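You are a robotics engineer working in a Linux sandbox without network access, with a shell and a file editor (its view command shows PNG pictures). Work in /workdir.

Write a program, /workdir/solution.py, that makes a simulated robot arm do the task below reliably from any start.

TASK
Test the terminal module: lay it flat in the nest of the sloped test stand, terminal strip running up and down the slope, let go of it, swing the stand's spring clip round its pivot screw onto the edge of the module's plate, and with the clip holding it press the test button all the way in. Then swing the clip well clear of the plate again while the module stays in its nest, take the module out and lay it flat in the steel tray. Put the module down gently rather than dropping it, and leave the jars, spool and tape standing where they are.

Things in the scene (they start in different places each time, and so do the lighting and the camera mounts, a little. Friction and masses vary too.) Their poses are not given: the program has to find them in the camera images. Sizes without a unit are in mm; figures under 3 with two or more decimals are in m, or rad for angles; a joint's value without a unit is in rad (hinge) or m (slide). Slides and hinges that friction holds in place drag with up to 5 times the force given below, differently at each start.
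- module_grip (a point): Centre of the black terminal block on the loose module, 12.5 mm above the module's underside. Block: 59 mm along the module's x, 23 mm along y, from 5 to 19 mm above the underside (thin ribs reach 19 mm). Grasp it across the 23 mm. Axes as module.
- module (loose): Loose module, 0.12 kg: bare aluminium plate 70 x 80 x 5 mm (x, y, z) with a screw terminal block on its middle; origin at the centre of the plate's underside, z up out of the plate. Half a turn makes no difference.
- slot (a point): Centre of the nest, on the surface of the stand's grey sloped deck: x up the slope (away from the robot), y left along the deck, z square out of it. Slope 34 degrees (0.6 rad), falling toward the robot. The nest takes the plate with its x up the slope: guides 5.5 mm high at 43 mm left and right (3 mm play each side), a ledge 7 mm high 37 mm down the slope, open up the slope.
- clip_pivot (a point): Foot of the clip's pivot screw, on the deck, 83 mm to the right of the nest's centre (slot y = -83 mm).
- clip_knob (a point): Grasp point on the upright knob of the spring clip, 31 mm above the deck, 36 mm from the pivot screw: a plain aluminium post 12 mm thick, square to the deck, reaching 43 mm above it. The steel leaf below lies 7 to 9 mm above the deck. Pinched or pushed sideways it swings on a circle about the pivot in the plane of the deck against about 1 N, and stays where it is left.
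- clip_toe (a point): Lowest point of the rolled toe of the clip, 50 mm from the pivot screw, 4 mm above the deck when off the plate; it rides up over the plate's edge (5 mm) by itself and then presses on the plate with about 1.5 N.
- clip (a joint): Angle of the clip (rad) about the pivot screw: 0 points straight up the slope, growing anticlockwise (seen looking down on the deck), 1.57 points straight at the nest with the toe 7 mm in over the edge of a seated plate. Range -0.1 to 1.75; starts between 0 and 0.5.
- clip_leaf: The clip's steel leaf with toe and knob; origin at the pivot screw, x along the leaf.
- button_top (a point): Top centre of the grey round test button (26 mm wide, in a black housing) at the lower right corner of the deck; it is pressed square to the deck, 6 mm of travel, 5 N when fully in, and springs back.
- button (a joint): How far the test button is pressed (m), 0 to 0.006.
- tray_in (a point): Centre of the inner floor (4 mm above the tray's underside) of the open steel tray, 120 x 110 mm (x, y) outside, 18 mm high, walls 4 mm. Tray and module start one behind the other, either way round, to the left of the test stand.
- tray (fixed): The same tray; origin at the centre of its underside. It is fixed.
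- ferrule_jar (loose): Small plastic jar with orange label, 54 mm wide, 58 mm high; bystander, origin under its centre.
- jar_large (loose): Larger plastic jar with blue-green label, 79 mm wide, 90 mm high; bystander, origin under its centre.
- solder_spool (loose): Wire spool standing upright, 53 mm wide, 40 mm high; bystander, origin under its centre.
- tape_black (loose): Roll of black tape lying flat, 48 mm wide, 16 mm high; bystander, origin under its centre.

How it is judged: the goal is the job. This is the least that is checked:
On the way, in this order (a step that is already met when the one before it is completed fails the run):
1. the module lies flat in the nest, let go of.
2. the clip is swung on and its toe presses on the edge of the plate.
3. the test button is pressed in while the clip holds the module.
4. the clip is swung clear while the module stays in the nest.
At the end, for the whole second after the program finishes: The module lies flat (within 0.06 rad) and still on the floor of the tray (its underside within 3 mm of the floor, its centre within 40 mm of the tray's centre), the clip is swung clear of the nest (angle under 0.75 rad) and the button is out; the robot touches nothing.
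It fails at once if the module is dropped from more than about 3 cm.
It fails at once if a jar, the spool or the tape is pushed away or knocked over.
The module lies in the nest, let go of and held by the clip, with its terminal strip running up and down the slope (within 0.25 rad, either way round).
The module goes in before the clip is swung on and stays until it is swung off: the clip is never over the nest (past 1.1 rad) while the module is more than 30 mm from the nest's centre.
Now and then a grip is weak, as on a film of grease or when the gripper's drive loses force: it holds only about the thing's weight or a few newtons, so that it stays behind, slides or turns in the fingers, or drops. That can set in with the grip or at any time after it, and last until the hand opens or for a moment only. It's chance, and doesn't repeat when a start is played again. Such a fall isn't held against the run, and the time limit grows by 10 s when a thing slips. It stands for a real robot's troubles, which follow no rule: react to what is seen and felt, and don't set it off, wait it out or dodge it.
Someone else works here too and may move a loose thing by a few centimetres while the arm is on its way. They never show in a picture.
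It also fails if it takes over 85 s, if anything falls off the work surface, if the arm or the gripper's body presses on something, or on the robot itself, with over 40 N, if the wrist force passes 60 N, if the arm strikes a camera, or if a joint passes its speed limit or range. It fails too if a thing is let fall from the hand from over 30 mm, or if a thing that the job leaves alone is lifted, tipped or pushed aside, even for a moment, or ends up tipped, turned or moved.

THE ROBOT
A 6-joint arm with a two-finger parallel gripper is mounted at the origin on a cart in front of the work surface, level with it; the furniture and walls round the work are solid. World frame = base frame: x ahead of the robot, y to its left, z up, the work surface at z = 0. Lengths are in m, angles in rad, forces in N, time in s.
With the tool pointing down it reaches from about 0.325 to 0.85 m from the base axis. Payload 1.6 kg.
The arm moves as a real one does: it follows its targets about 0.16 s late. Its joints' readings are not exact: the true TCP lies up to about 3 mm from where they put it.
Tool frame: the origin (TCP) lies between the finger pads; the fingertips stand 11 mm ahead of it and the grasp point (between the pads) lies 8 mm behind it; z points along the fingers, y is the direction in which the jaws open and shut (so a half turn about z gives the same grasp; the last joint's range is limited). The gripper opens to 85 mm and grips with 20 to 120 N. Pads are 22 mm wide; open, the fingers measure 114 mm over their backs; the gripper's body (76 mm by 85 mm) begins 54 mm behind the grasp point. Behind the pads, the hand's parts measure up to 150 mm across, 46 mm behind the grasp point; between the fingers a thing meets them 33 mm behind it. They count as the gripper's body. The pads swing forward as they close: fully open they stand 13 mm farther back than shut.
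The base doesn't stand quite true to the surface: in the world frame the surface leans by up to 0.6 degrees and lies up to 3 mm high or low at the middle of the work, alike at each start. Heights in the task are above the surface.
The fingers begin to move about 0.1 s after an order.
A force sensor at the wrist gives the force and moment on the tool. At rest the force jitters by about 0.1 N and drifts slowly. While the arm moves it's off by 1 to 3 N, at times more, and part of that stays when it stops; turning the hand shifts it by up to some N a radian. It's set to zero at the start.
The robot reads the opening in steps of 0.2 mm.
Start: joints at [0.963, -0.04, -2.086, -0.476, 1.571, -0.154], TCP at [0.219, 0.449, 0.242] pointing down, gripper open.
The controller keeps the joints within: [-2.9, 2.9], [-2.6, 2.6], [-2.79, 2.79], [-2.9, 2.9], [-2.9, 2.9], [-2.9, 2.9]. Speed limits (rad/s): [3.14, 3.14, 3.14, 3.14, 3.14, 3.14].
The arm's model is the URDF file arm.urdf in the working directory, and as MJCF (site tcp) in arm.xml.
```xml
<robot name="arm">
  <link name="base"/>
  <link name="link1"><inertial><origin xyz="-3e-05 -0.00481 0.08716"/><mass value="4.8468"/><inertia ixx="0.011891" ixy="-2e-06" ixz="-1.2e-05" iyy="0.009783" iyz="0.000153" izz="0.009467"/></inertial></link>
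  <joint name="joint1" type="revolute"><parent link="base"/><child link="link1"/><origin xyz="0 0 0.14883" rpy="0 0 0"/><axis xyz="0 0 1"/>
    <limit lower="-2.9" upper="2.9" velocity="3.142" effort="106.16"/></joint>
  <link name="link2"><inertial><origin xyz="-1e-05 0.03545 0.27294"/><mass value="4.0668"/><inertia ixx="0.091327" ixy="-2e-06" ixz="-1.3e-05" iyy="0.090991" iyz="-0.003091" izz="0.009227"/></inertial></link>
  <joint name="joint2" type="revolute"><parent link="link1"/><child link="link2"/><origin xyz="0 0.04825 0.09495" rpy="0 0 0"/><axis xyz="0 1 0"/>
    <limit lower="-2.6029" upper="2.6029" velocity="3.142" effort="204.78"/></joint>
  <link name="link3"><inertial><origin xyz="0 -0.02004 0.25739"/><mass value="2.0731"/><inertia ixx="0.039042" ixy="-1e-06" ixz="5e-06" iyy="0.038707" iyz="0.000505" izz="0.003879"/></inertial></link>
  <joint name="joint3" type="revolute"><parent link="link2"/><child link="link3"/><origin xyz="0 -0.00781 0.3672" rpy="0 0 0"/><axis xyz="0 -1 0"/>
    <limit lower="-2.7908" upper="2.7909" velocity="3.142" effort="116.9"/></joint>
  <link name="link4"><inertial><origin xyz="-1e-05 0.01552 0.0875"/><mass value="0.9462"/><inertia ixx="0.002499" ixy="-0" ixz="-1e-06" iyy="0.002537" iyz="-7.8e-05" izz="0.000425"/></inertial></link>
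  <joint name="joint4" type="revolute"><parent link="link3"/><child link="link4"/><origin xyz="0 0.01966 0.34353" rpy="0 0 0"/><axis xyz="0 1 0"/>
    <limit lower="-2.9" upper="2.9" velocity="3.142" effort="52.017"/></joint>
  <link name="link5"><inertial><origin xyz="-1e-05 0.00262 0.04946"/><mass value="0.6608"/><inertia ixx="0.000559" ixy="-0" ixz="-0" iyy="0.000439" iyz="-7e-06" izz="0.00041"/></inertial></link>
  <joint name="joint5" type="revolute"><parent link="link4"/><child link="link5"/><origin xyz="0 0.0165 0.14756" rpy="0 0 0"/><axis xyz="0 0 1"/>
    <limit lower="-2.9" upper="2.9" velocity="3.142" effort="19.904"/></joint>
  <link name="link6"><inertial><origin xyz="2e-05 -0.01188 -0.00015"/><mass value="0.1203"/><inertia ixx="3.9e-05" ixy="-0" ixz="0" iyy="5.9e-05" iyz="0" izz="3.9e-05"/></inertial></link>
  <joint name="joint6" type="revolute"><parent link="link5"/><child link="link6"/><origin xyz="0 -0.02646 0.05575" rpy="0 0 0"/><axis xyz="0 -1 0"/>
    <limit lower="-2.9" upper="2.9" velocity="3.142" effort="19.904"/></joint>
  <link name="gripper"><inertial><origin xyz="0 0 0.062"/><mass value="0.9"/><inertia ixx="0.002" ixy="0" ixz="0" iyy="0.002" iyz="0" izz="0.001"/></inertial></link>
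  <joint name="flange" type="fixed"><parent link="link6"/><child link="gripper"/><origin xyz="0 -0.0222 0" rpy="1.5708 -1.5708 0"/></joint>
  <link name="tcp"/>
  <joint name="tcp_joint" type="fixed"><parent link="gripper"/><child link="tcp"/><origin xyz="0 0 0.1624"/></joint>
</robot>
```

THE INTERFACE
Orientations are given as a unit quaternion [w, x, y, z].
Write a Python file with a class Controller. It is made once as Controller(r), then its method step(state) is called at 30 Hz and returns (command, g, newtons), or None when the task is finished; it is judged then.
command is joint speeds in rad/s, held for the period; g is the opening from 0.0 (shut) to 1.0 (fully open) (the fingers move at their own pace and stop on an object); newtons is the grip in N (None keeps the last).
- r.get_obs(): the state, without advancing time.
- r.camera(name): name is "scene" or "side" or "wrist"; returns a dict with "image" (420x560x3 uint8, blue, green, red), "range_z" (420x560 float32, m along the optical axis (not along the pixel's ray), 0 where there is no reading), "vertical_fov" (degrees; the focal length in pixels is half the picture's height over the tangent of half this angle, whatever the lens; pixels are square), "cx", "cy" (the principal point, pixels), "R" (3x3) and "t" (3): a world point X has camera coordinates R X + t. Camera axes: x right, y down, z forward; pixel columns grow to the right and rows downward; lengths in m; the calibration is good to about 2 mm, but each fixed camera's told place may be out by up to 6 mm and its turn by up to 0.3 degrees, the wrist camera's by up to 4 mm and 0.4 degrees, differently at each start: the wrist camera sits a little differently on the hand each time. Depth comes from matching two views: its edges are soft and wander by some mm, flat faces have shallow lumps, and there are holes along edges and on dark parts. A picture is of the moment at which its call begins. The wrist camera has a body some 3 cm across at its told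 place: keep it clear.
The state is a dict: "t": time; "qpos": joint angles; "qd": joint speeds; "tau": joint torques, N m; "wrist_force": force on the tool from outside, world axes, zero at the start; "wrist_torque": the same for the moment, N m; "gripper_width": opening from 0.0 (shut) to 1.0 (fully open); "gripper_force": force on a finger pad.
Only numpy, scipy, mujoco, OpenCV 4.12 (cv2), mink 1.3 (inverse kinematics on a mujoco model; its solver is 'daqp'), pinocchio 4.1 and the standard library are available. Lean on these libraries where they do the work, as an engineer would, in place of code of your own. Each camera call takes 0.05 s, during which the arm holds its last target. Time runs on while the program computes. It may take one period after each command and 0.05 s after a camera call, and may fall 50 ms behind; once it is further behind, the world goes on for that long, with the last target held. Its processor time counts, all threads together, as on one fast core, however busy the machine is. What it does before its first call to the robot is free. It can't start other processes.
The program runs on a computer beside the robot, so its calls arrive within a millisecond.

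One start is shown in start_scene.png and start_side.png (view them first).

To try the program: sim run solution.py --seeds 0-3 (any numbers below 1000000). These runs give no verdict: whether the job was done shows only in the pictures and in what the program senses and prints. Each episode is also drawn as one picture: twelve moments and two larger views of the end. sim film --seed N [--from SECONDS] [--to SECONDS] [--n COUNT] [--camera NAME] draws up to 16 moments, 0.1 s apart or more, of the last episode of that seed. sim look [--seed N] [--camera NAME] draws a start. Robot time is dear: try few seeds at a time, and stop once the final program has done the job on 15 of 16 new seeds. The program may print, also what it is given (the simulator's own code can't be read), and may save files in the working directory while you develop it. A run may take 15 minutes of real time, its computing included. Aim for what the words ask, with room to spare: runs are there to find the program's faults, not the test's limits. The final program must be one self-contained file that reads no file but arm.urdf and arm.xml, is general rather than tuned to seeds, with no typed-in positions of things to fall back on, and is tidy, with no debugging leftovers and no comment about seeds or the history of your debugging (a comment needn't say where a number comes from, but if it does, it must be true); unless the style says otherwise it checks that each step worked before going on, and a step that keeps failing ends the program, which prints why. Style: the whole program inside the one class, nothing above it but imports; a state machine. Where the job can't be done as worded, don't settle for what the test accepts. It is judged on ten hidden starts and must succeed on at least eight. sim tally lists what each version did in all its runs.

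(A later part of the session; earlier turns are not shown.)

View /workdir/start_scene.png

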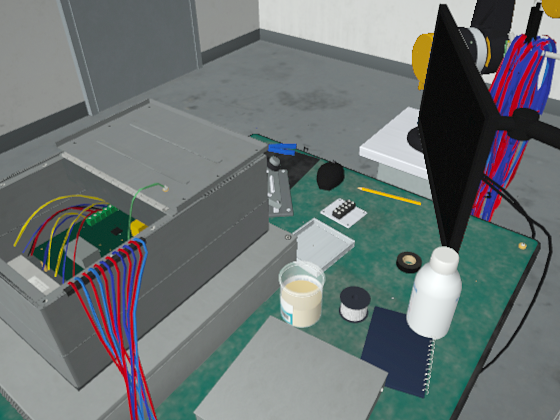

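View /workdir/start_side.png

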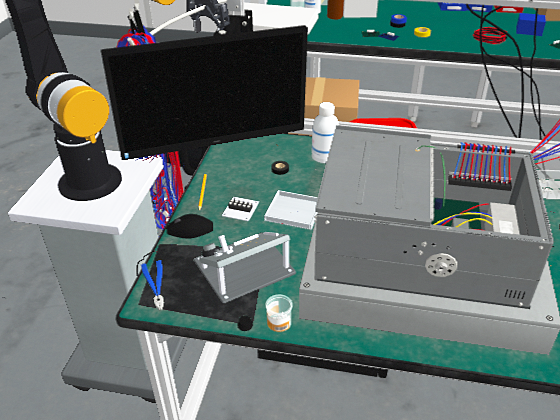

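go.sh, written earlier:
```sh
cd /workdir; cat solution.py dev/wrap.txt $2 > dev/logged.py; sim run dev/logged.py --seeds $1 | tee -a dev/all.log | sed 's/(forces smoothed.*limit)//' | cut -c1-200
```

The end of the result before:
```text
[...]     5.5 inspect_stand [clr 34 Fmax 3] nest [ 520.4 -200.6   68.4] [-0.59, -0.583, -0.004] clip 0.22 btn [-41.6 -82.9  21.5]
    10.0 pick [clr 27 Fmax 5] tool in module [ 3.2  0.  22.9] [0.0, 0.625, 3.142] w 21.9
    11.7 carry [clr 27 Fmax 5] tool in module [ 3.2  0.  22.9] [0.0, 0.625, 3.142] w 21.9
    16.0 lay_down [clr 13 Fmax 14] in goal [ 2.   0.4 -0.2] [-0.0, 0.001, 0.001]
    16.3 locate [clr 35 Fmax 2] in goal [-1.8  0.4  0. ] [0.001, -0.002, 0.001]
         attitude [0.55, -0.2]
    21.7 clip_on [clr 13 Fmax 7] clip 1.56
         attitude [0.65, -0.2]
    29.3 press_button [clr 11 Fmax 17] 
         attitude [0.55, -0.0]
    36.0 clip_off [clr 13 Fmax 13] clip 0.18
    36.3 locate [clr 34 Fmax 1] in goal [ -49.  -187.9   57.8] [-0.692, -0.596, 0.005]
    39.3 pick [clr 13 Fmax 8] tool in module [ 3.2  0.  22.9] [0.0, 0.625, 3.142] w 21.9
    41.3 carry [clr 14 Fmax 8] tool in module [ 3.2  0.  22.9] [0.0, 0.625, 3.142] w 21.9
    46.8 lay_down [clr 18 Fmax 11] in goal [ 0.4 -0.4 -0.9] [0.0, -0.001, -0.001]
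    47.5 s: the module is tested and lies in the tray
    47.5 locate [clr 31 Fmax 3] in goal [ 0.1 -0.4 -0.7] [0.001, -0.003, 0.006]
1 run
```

```bash
cd /workdir && cat > dev/pull.txt <<'E'
    def _way_off_tray_wall(s):
        print('   own verdict', super()._way_off_tray_wall()); return s.tray[:3, 0]
    def _state_lay_down(s):
        yield from s._settle(); print('   in hand', s._measure_in_hand(), fmt(np.linalg.inv(s.in_hand))); return 'done'
E
bash dev/go.sh 27 dev/pull.txt | grep -v -E "leave_start|printed|drawn"
```

```text
seed 27: ran (17.66 s, 0.76 s of it while the program computed)
  peaks : {'wrist_N': 2.76, 'joint_speed': 0.37}; upsets: ['module was moved 32 mm at 6.3 s']
    /workdir/data/rvrsd79pk
    3.8 survey [clr 1000 Fmax 3] lens [-2.3 -0.  -2.1] tray [441.6   0.2   8.4] [-0.062, 0.01, -0.004] mod [548.5  11.1   2.7] [-0.199, 0.008, -0.005]
    5.5 inspect_stand [clr 31 Fmax 5] nest [ 509.8 -228.3   67.3] [-0.734, -0.59, -0.009] clip 0.42 btn [-42.7 -83.7  21.7]
    10.5 pick [clr 15 Fmax 6] tool in module [-12.2   0.   21.4] [0.0, 0.325, 3.142] w 22.1
       own verdict None
    16.0 carry [clr 18 Fmax 5] tool in module [-12.5  -0.   21.6] [0.0, 0.322, 3.142] w 22.1
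       in hand True [-12.3  -0.   21.6] [0.0, 0.323, 3.142]
    16.3 lay_down [clr 31 Fmax 4] in goal [-124.9  192.3    8.6] [1.061, 0.313, 0.515]
1 run
```

```bash
cd /workdir && md5sum solution.py && sim run solution.py --seeds 100-103 | tee -a dev/final.log | sed 's/(forces smoothed.*limit)//' | cut -c1-200
```

```text
72939a2d268caac3321fe9a7d4dc95bf  solution.py
seed 100: ran (48.2 s, 0.7 s of it while the program computed)
  peaks : {'wrist_N': 18.66, 'joint_speed': 0.38}
  printed:
    46.9 s: the module is tested and lies in the tray
seed 101: ran (49.15 s, 0.42 s of it while the program computed)
  peaks : {'wrist_N': 15.71, 'joint_speed': 0.37}
  printed:
    47.9 s: the module is tested and lies in the tray
seed 102: ran (48.0 s, 0.55 s of it while the program computed)
  peaks : {'wrist_N': 17.06, 'joint_speed': 0.38}; upsets: ['module was moved 26 mm at 6.3 s']
  printed:
    46.7 s: the module is tested and lies in the tray
seed 103: ran (48.14 s, 0.72 s of it while the program computed)
  peaks : {'wrist_N': 18.94, 'joint_speed': 0.38}; upsets: ['module was moved 18 mm at 6.2 s']
  printed:
    46.8 s: the module is tested and lies in the tray
seed 100 drawn, picture: /workdir/pics/film_62_100.png
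seed 101 drawn, picture: /workdir/pics/film_62_101.png
seed 102 drawn, picture: /workdir/pics/film_62_102.png
seed 103 drawn, picture: /workdir/pics/film_62_103.png
4 run
```

View /workdir/pics/film_62_102.png

```bash
cd /workdir && sim run solution.py --seeds 104-107 | tee -a dev/final.log | sed 's/(forces smoothed.*limit)//' | cut -c1-200
```

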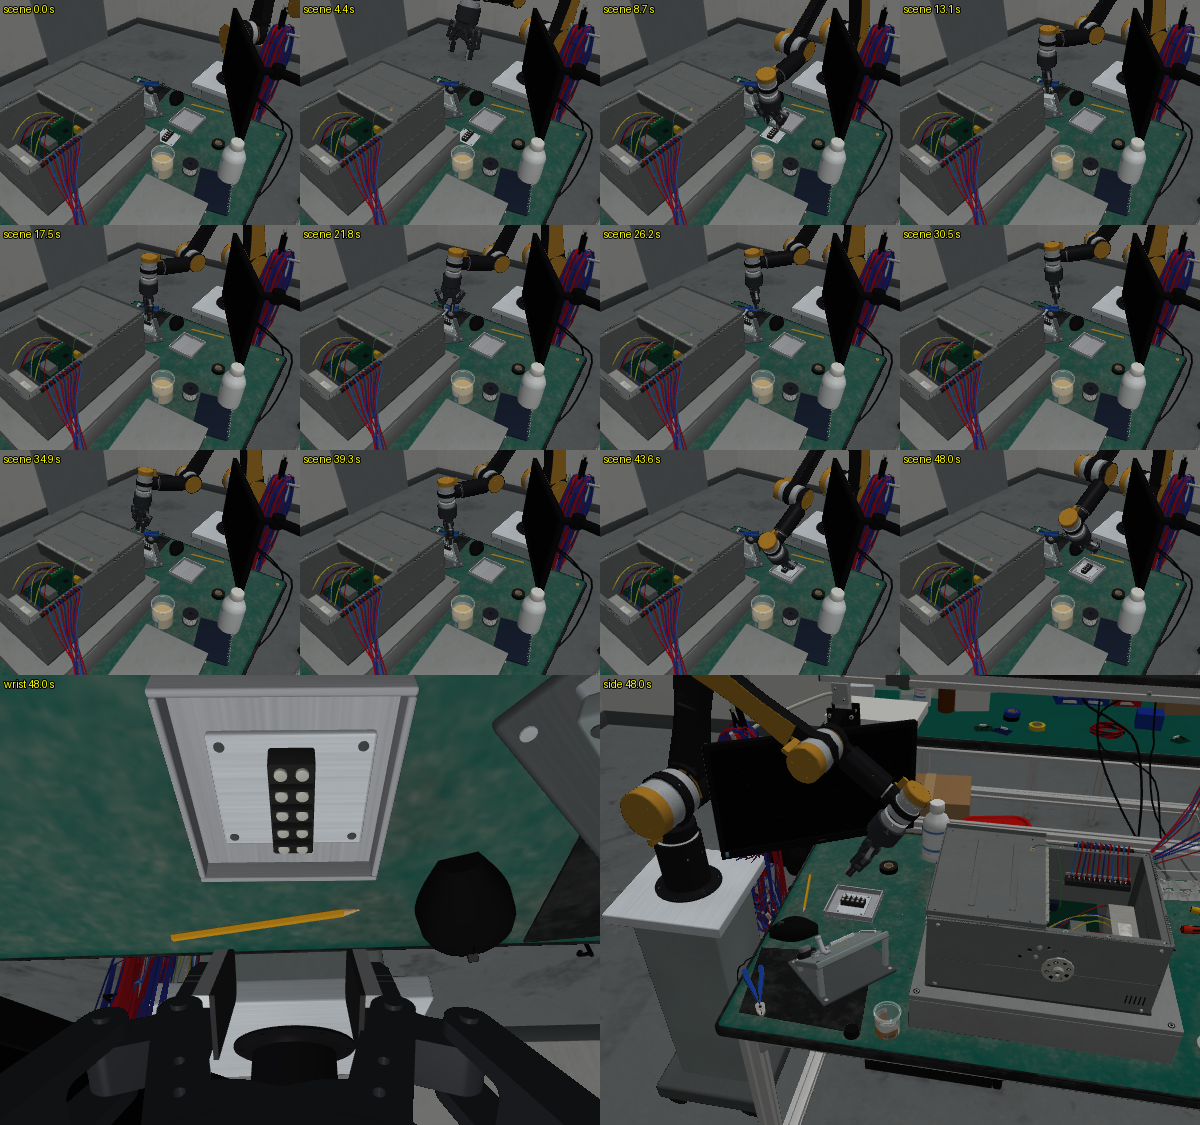

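```text
seed 104: ran (47.41 s, 0.74 s of it while the program computed)
  peaks : {'wrist_N': 18.02, 'joint_speed': 0.38}
  printed:
    46.1 s: the module is tested and lies in the tray
seed 105: ran (49.11 s, 0.82 s of it while the program computed)
  peaks : {'wrist_N': 17.38, 'joint_speed': 0.38}; upsets: ['module was moved 29 mm at 6.5 s']
  printed:
    47.8 s: the module is tested and lies in the tray
seed 106: ran (49.08 s, 0.72 s of it while the program computed)
  peaks : {'wrist_N': 17.19, 'joint_speed': 0.38}
  printed:
    47.8 s: the module is tested and lies in the tray
seed 107: ran (48.23 s, 0.69 s of it while the program computed)
  peaks : {'wrist_N': 17.84, 'joint_speed': 0.38}
  printed:
    46.9 s: the module is tested and lies in the tray
seed 104 drawn, picture: /workdir/pics/film_66_104.png
seed 105 drawn, picture: /workdir/pics/film_66_105.png
seed 106 drawn, picture: /workdir/pics/film_66_106.png
seed 107 drawn, picture: /workdir/pics/film_66_107.png
4 run
```

```bash
cd /workdir && sim run solution.py --seeds 108-111 | tee -a dev/final.log | sed 's/(forces smoothed.*limit)//' | cut -c1-200
```

```text
seed 108: ran (49.56 s, 1.04 s of it while the program computed)
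  peaks : {'wrist_N': 17.17, 'joint_speed': 0.37}; upsets: ['module was moved 27 mm at 6.6 s']
  printed:
    48.3 s: the module is tested and lies in the tray
seed 109: ran (47.0 s, 0.6 s of it while the program computed)
  peaks : {'wrist_N': 19.52, 'joint_speed': 0.38}
  printed:
    45.7 s: the module is tested and lies in the tray
seed 110: ran (52.66 s, 0.71 s of it while the program computed)
  peaks : {'wrist_N': 17.51, 'joint_speed': 0.37}
  printed:
    9.9 s, carry: the module has slipped from the fingers; going on with locate
    51.4 s: the module is tested and lies in the tray
seed 111: ran (48.15 s, 0.62 s of it while the program computed)
  peaks : {'wrist_N': 19.53, 'joint_speed': 0.38}
  printed:
    46.9 s: the module is tested and lies in the tray
seed 108 drawn, picture: /workdir/pics/film_70_108.png
seed 109 drawn, picture: /workdir/pics/film_70_109.png
seed 110 drawn, picture: /workdir/pics/film_70_110.png
seed 111 drawn, picture: /workdir/pics/film_70_111.png
4 run
```

```bash
cd /workdir && sim run solution.py --seeds 112-115 | tee -a dev/final.log | sed 's/(forces smoothed.*limit)//' | cut -c1-200
```

```text
seed 112: ran (46.6 s, 0.67 s of it while the program computed)
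  peaks : {'wrist_N': 16.09, 'joint_speed': 0.38}
  printed:
    45.3 s: the module is tested and lies in the tray
seed 113: ran (49.46 s, 0.53 s of it while the program computed)
  peaks : {'wrist_N': 17.65, 'joint_speed': 0.38}
  printed:
    48.2 s: the module is tested and lies in the tray
seed 114: ran (49.09 s, 0.62 s of it while the program computed)
  peaks : {'wrist_N': 17.44, 'joint_speed': 0.38}
  printed:
    47.8 s: the module is tested and lies in the tray
seed 115: ran (48.83 s, 0.62 s of it while the program computed)
  peaks : {'wrist_N': 19.18, 'joint_speed': 0.38}
  printed:
    47.5 s: the module is tested and lies in the tray
seed 112 drawn, picture: /workdir/pics/film_74_112.png
seed 113 drawn, picture: /workdir/pics/film_74_113.png
seed 114 drawn, picture: /workdir/pics/film_74_114.png
seed 115 drawn, picture: /workdir/pics/film_74_115.png
4 run
```

```bash
cd /workdir && python - <<'E'
import cv2,glob,numpy as np
ims=[]
for s in range(100,116):
    im=cv2.imread(glob.glob(f'pics/film_*_{s}.png')[0]);h=im.shape[0]
    a=np.hstack([cv2.resize(im[h-450:h-150,100:500],(240,180),interpolation=cv2.INTER_AREA),im[h-270:h-80,750:1000][:180,:240]]);cv2.putText(a,str(s),(3,16),0,.6,(0,255,255),2);ims.append(a)
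cv2.imwrite('pics/ends.png',np.vstack([np.hstack(ims[i:i+4]) for i in range(0,16,4)]))
E
sim film --seed 113 --from 17 --to 39 --n 12 --camera wrist; sim tally | tail -12; md5sum solution.py; grep -n -i -E "seed|debug|print\(|open\(|pickle" solution.py; sed -n 1,16p solution.py
```

View /workdir/pics/ends.png

```text
picture: /workdir/pics/part_4_113.png
version 11, dev/logged.py: 1 runs, on seeds 5; peak wrist force 18 N, highest fall 0 mm, largest shift of a thing to be left alone 0 mm
version 12, dev/logged.py: 4 runs, on seeds 20-23; peak wrist force 27 N, highest fall 12 mm, largest shift of a thing to be left alone 0 mm
version 13, dev/logged.py: 6 runs, on seeds 21-26; peak wrist force 43 N, highest fall 0 mm, largest shift of a thing to be left alone 0 mm
version 14, dev/logged.py: 6 runs, on seeds 23-24,27-30; peak wrist force 58 N, highest fall 0 mm, largest shift of a thing to be left alone 0 mm
version 15, dev/logged.py: 2 runs, on seeds 24,27; peak wrist force 29 N, highest fall 0 mm, largest shift of a thing to be left alone 0 mm
version 16, dev/logged.py: 6 runs, on seeds 31-36; peak wrist force 61 N, highest fall 0 mm, largest shift of a thing to be left alone 0 mm
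version 17, dev/logged.py: 1 runs, on seeds 31; peak wrist force 18 N, highest fall 0 mm, largest shift of a thing to be left alone 0 mm
version 18, dev/logged.py: 1 runs, on seeds 33; peak wrist force 19 N, highest fall 0 mm, largest shift of a thing to be left alone 0 mm
version 19, dev/logged.py: 6 runs, on seeds 31,37-41; peak wrist force 23 N, highest fall 0 mm, largest shift of a thing to be left alone 0 mm
version 20, dev/logged.py: 1 runs, on seeds 41; peak wrist force 17 N, highest fall 0 mm, largest shift of a thing to be left alone 0 mm
version 21, dev/logged.py: 1 runs, on seeds 27; peak wrist force 3 N, highest fall 0 mm, largest shift of a thing to be left alone 0 mm
version 22, solution.py as it stands: 16 runs, on seeds 100-115; peak wrist force 20 N, highest fall 0 mm, largest shift of a thing to be left alone 0 mm
72939a2d268caac3321fe9a7d4dc95bf  solution.py
146:        print(f"{self.obs['t']:.1f} s, {self.state}: {setback};",
225:        print(f"{self.obs['t']:.1f} s: the module is tested and lies in the tray")
696:    def _ik(self, pose, seed):
697:        self.ik_config.update(seed)
import itertools
from collections import Counter
from types import SimpleNamespace

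import cv2
import mink
import mujoco
import numpy as np
from scipy.interpolate import PchipInterpolator, interp1d
from scipy.ndimage import convolve1d
from scipy.optimize import least_squares
from scipy.spatial.transform import Rotation


class Controller:
    """Tests the terminal module on the sloped stand, then lays it in the tray.
```

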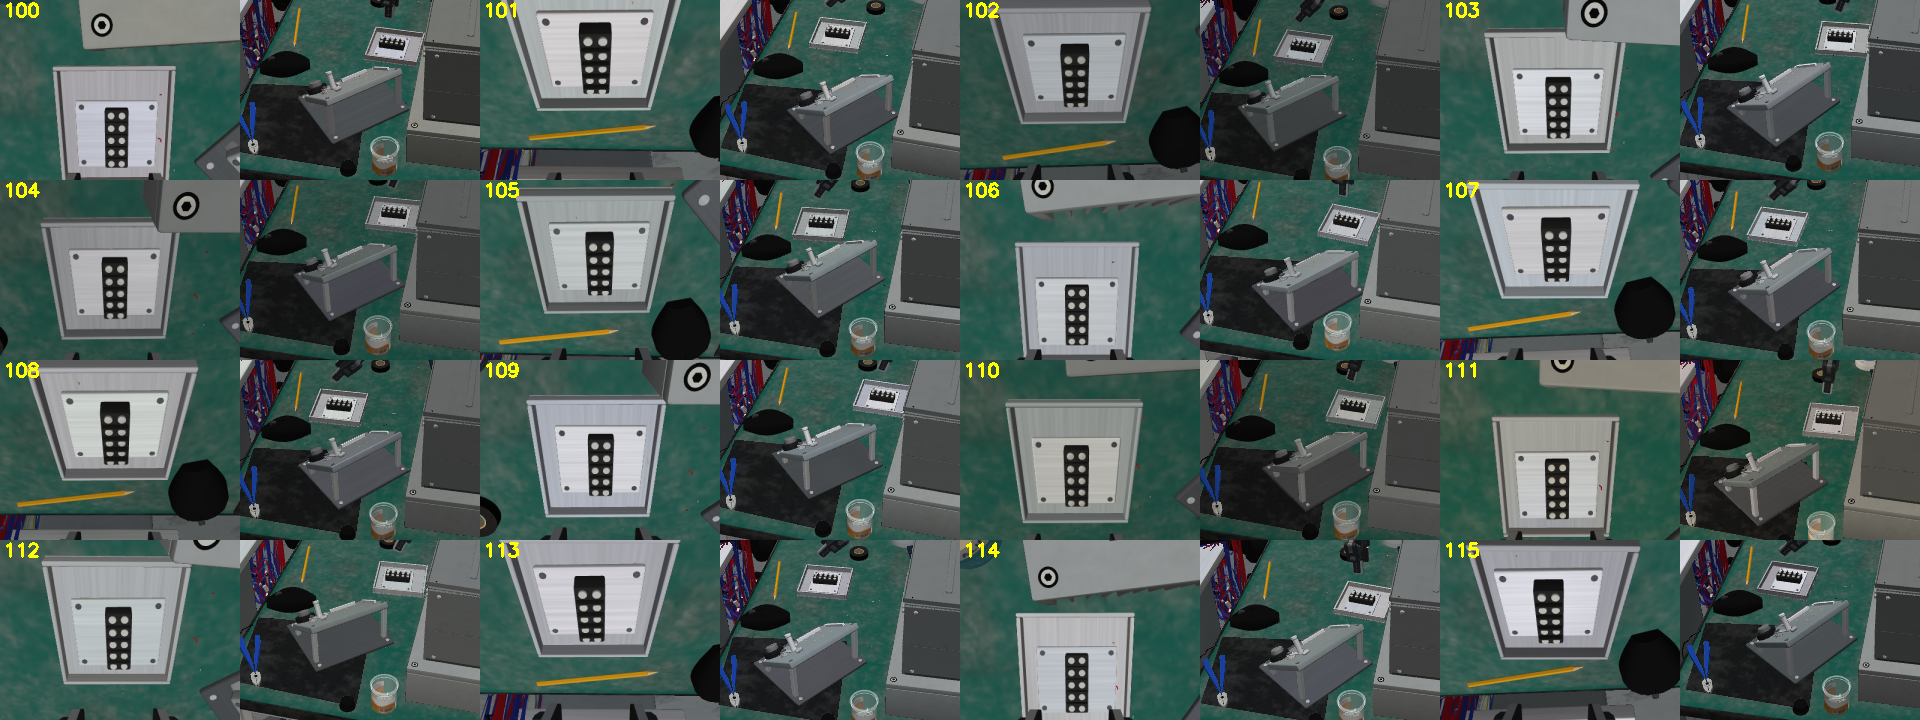

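View /workdir/pics/part_4_113.png

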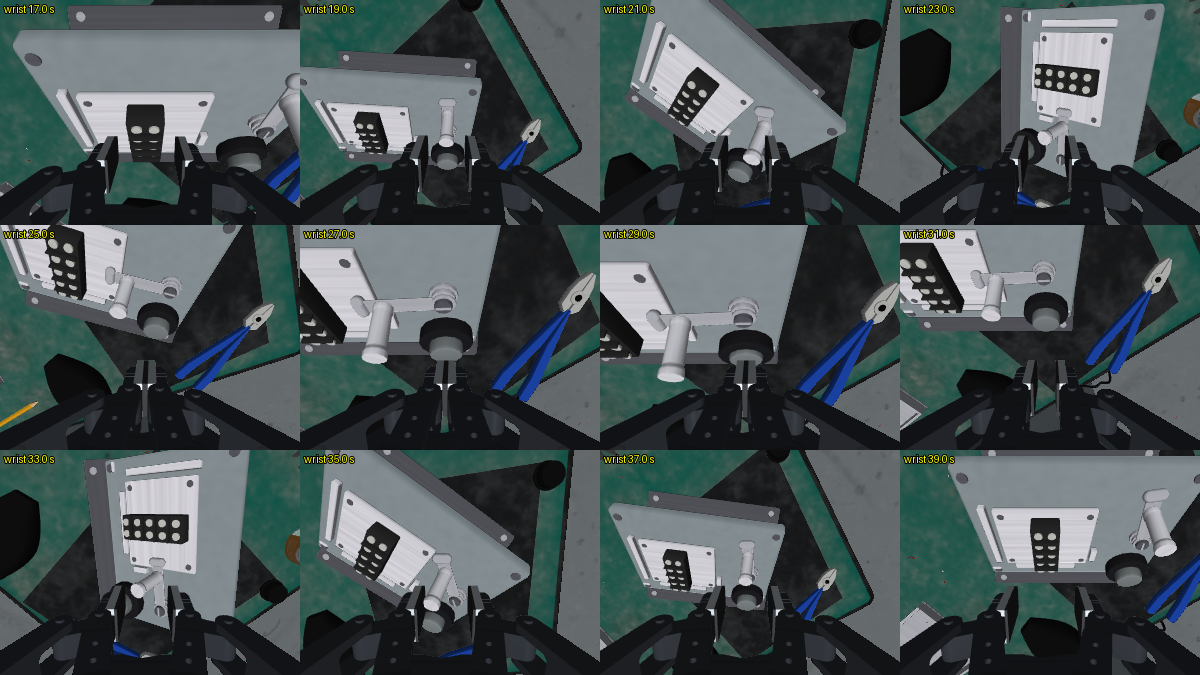

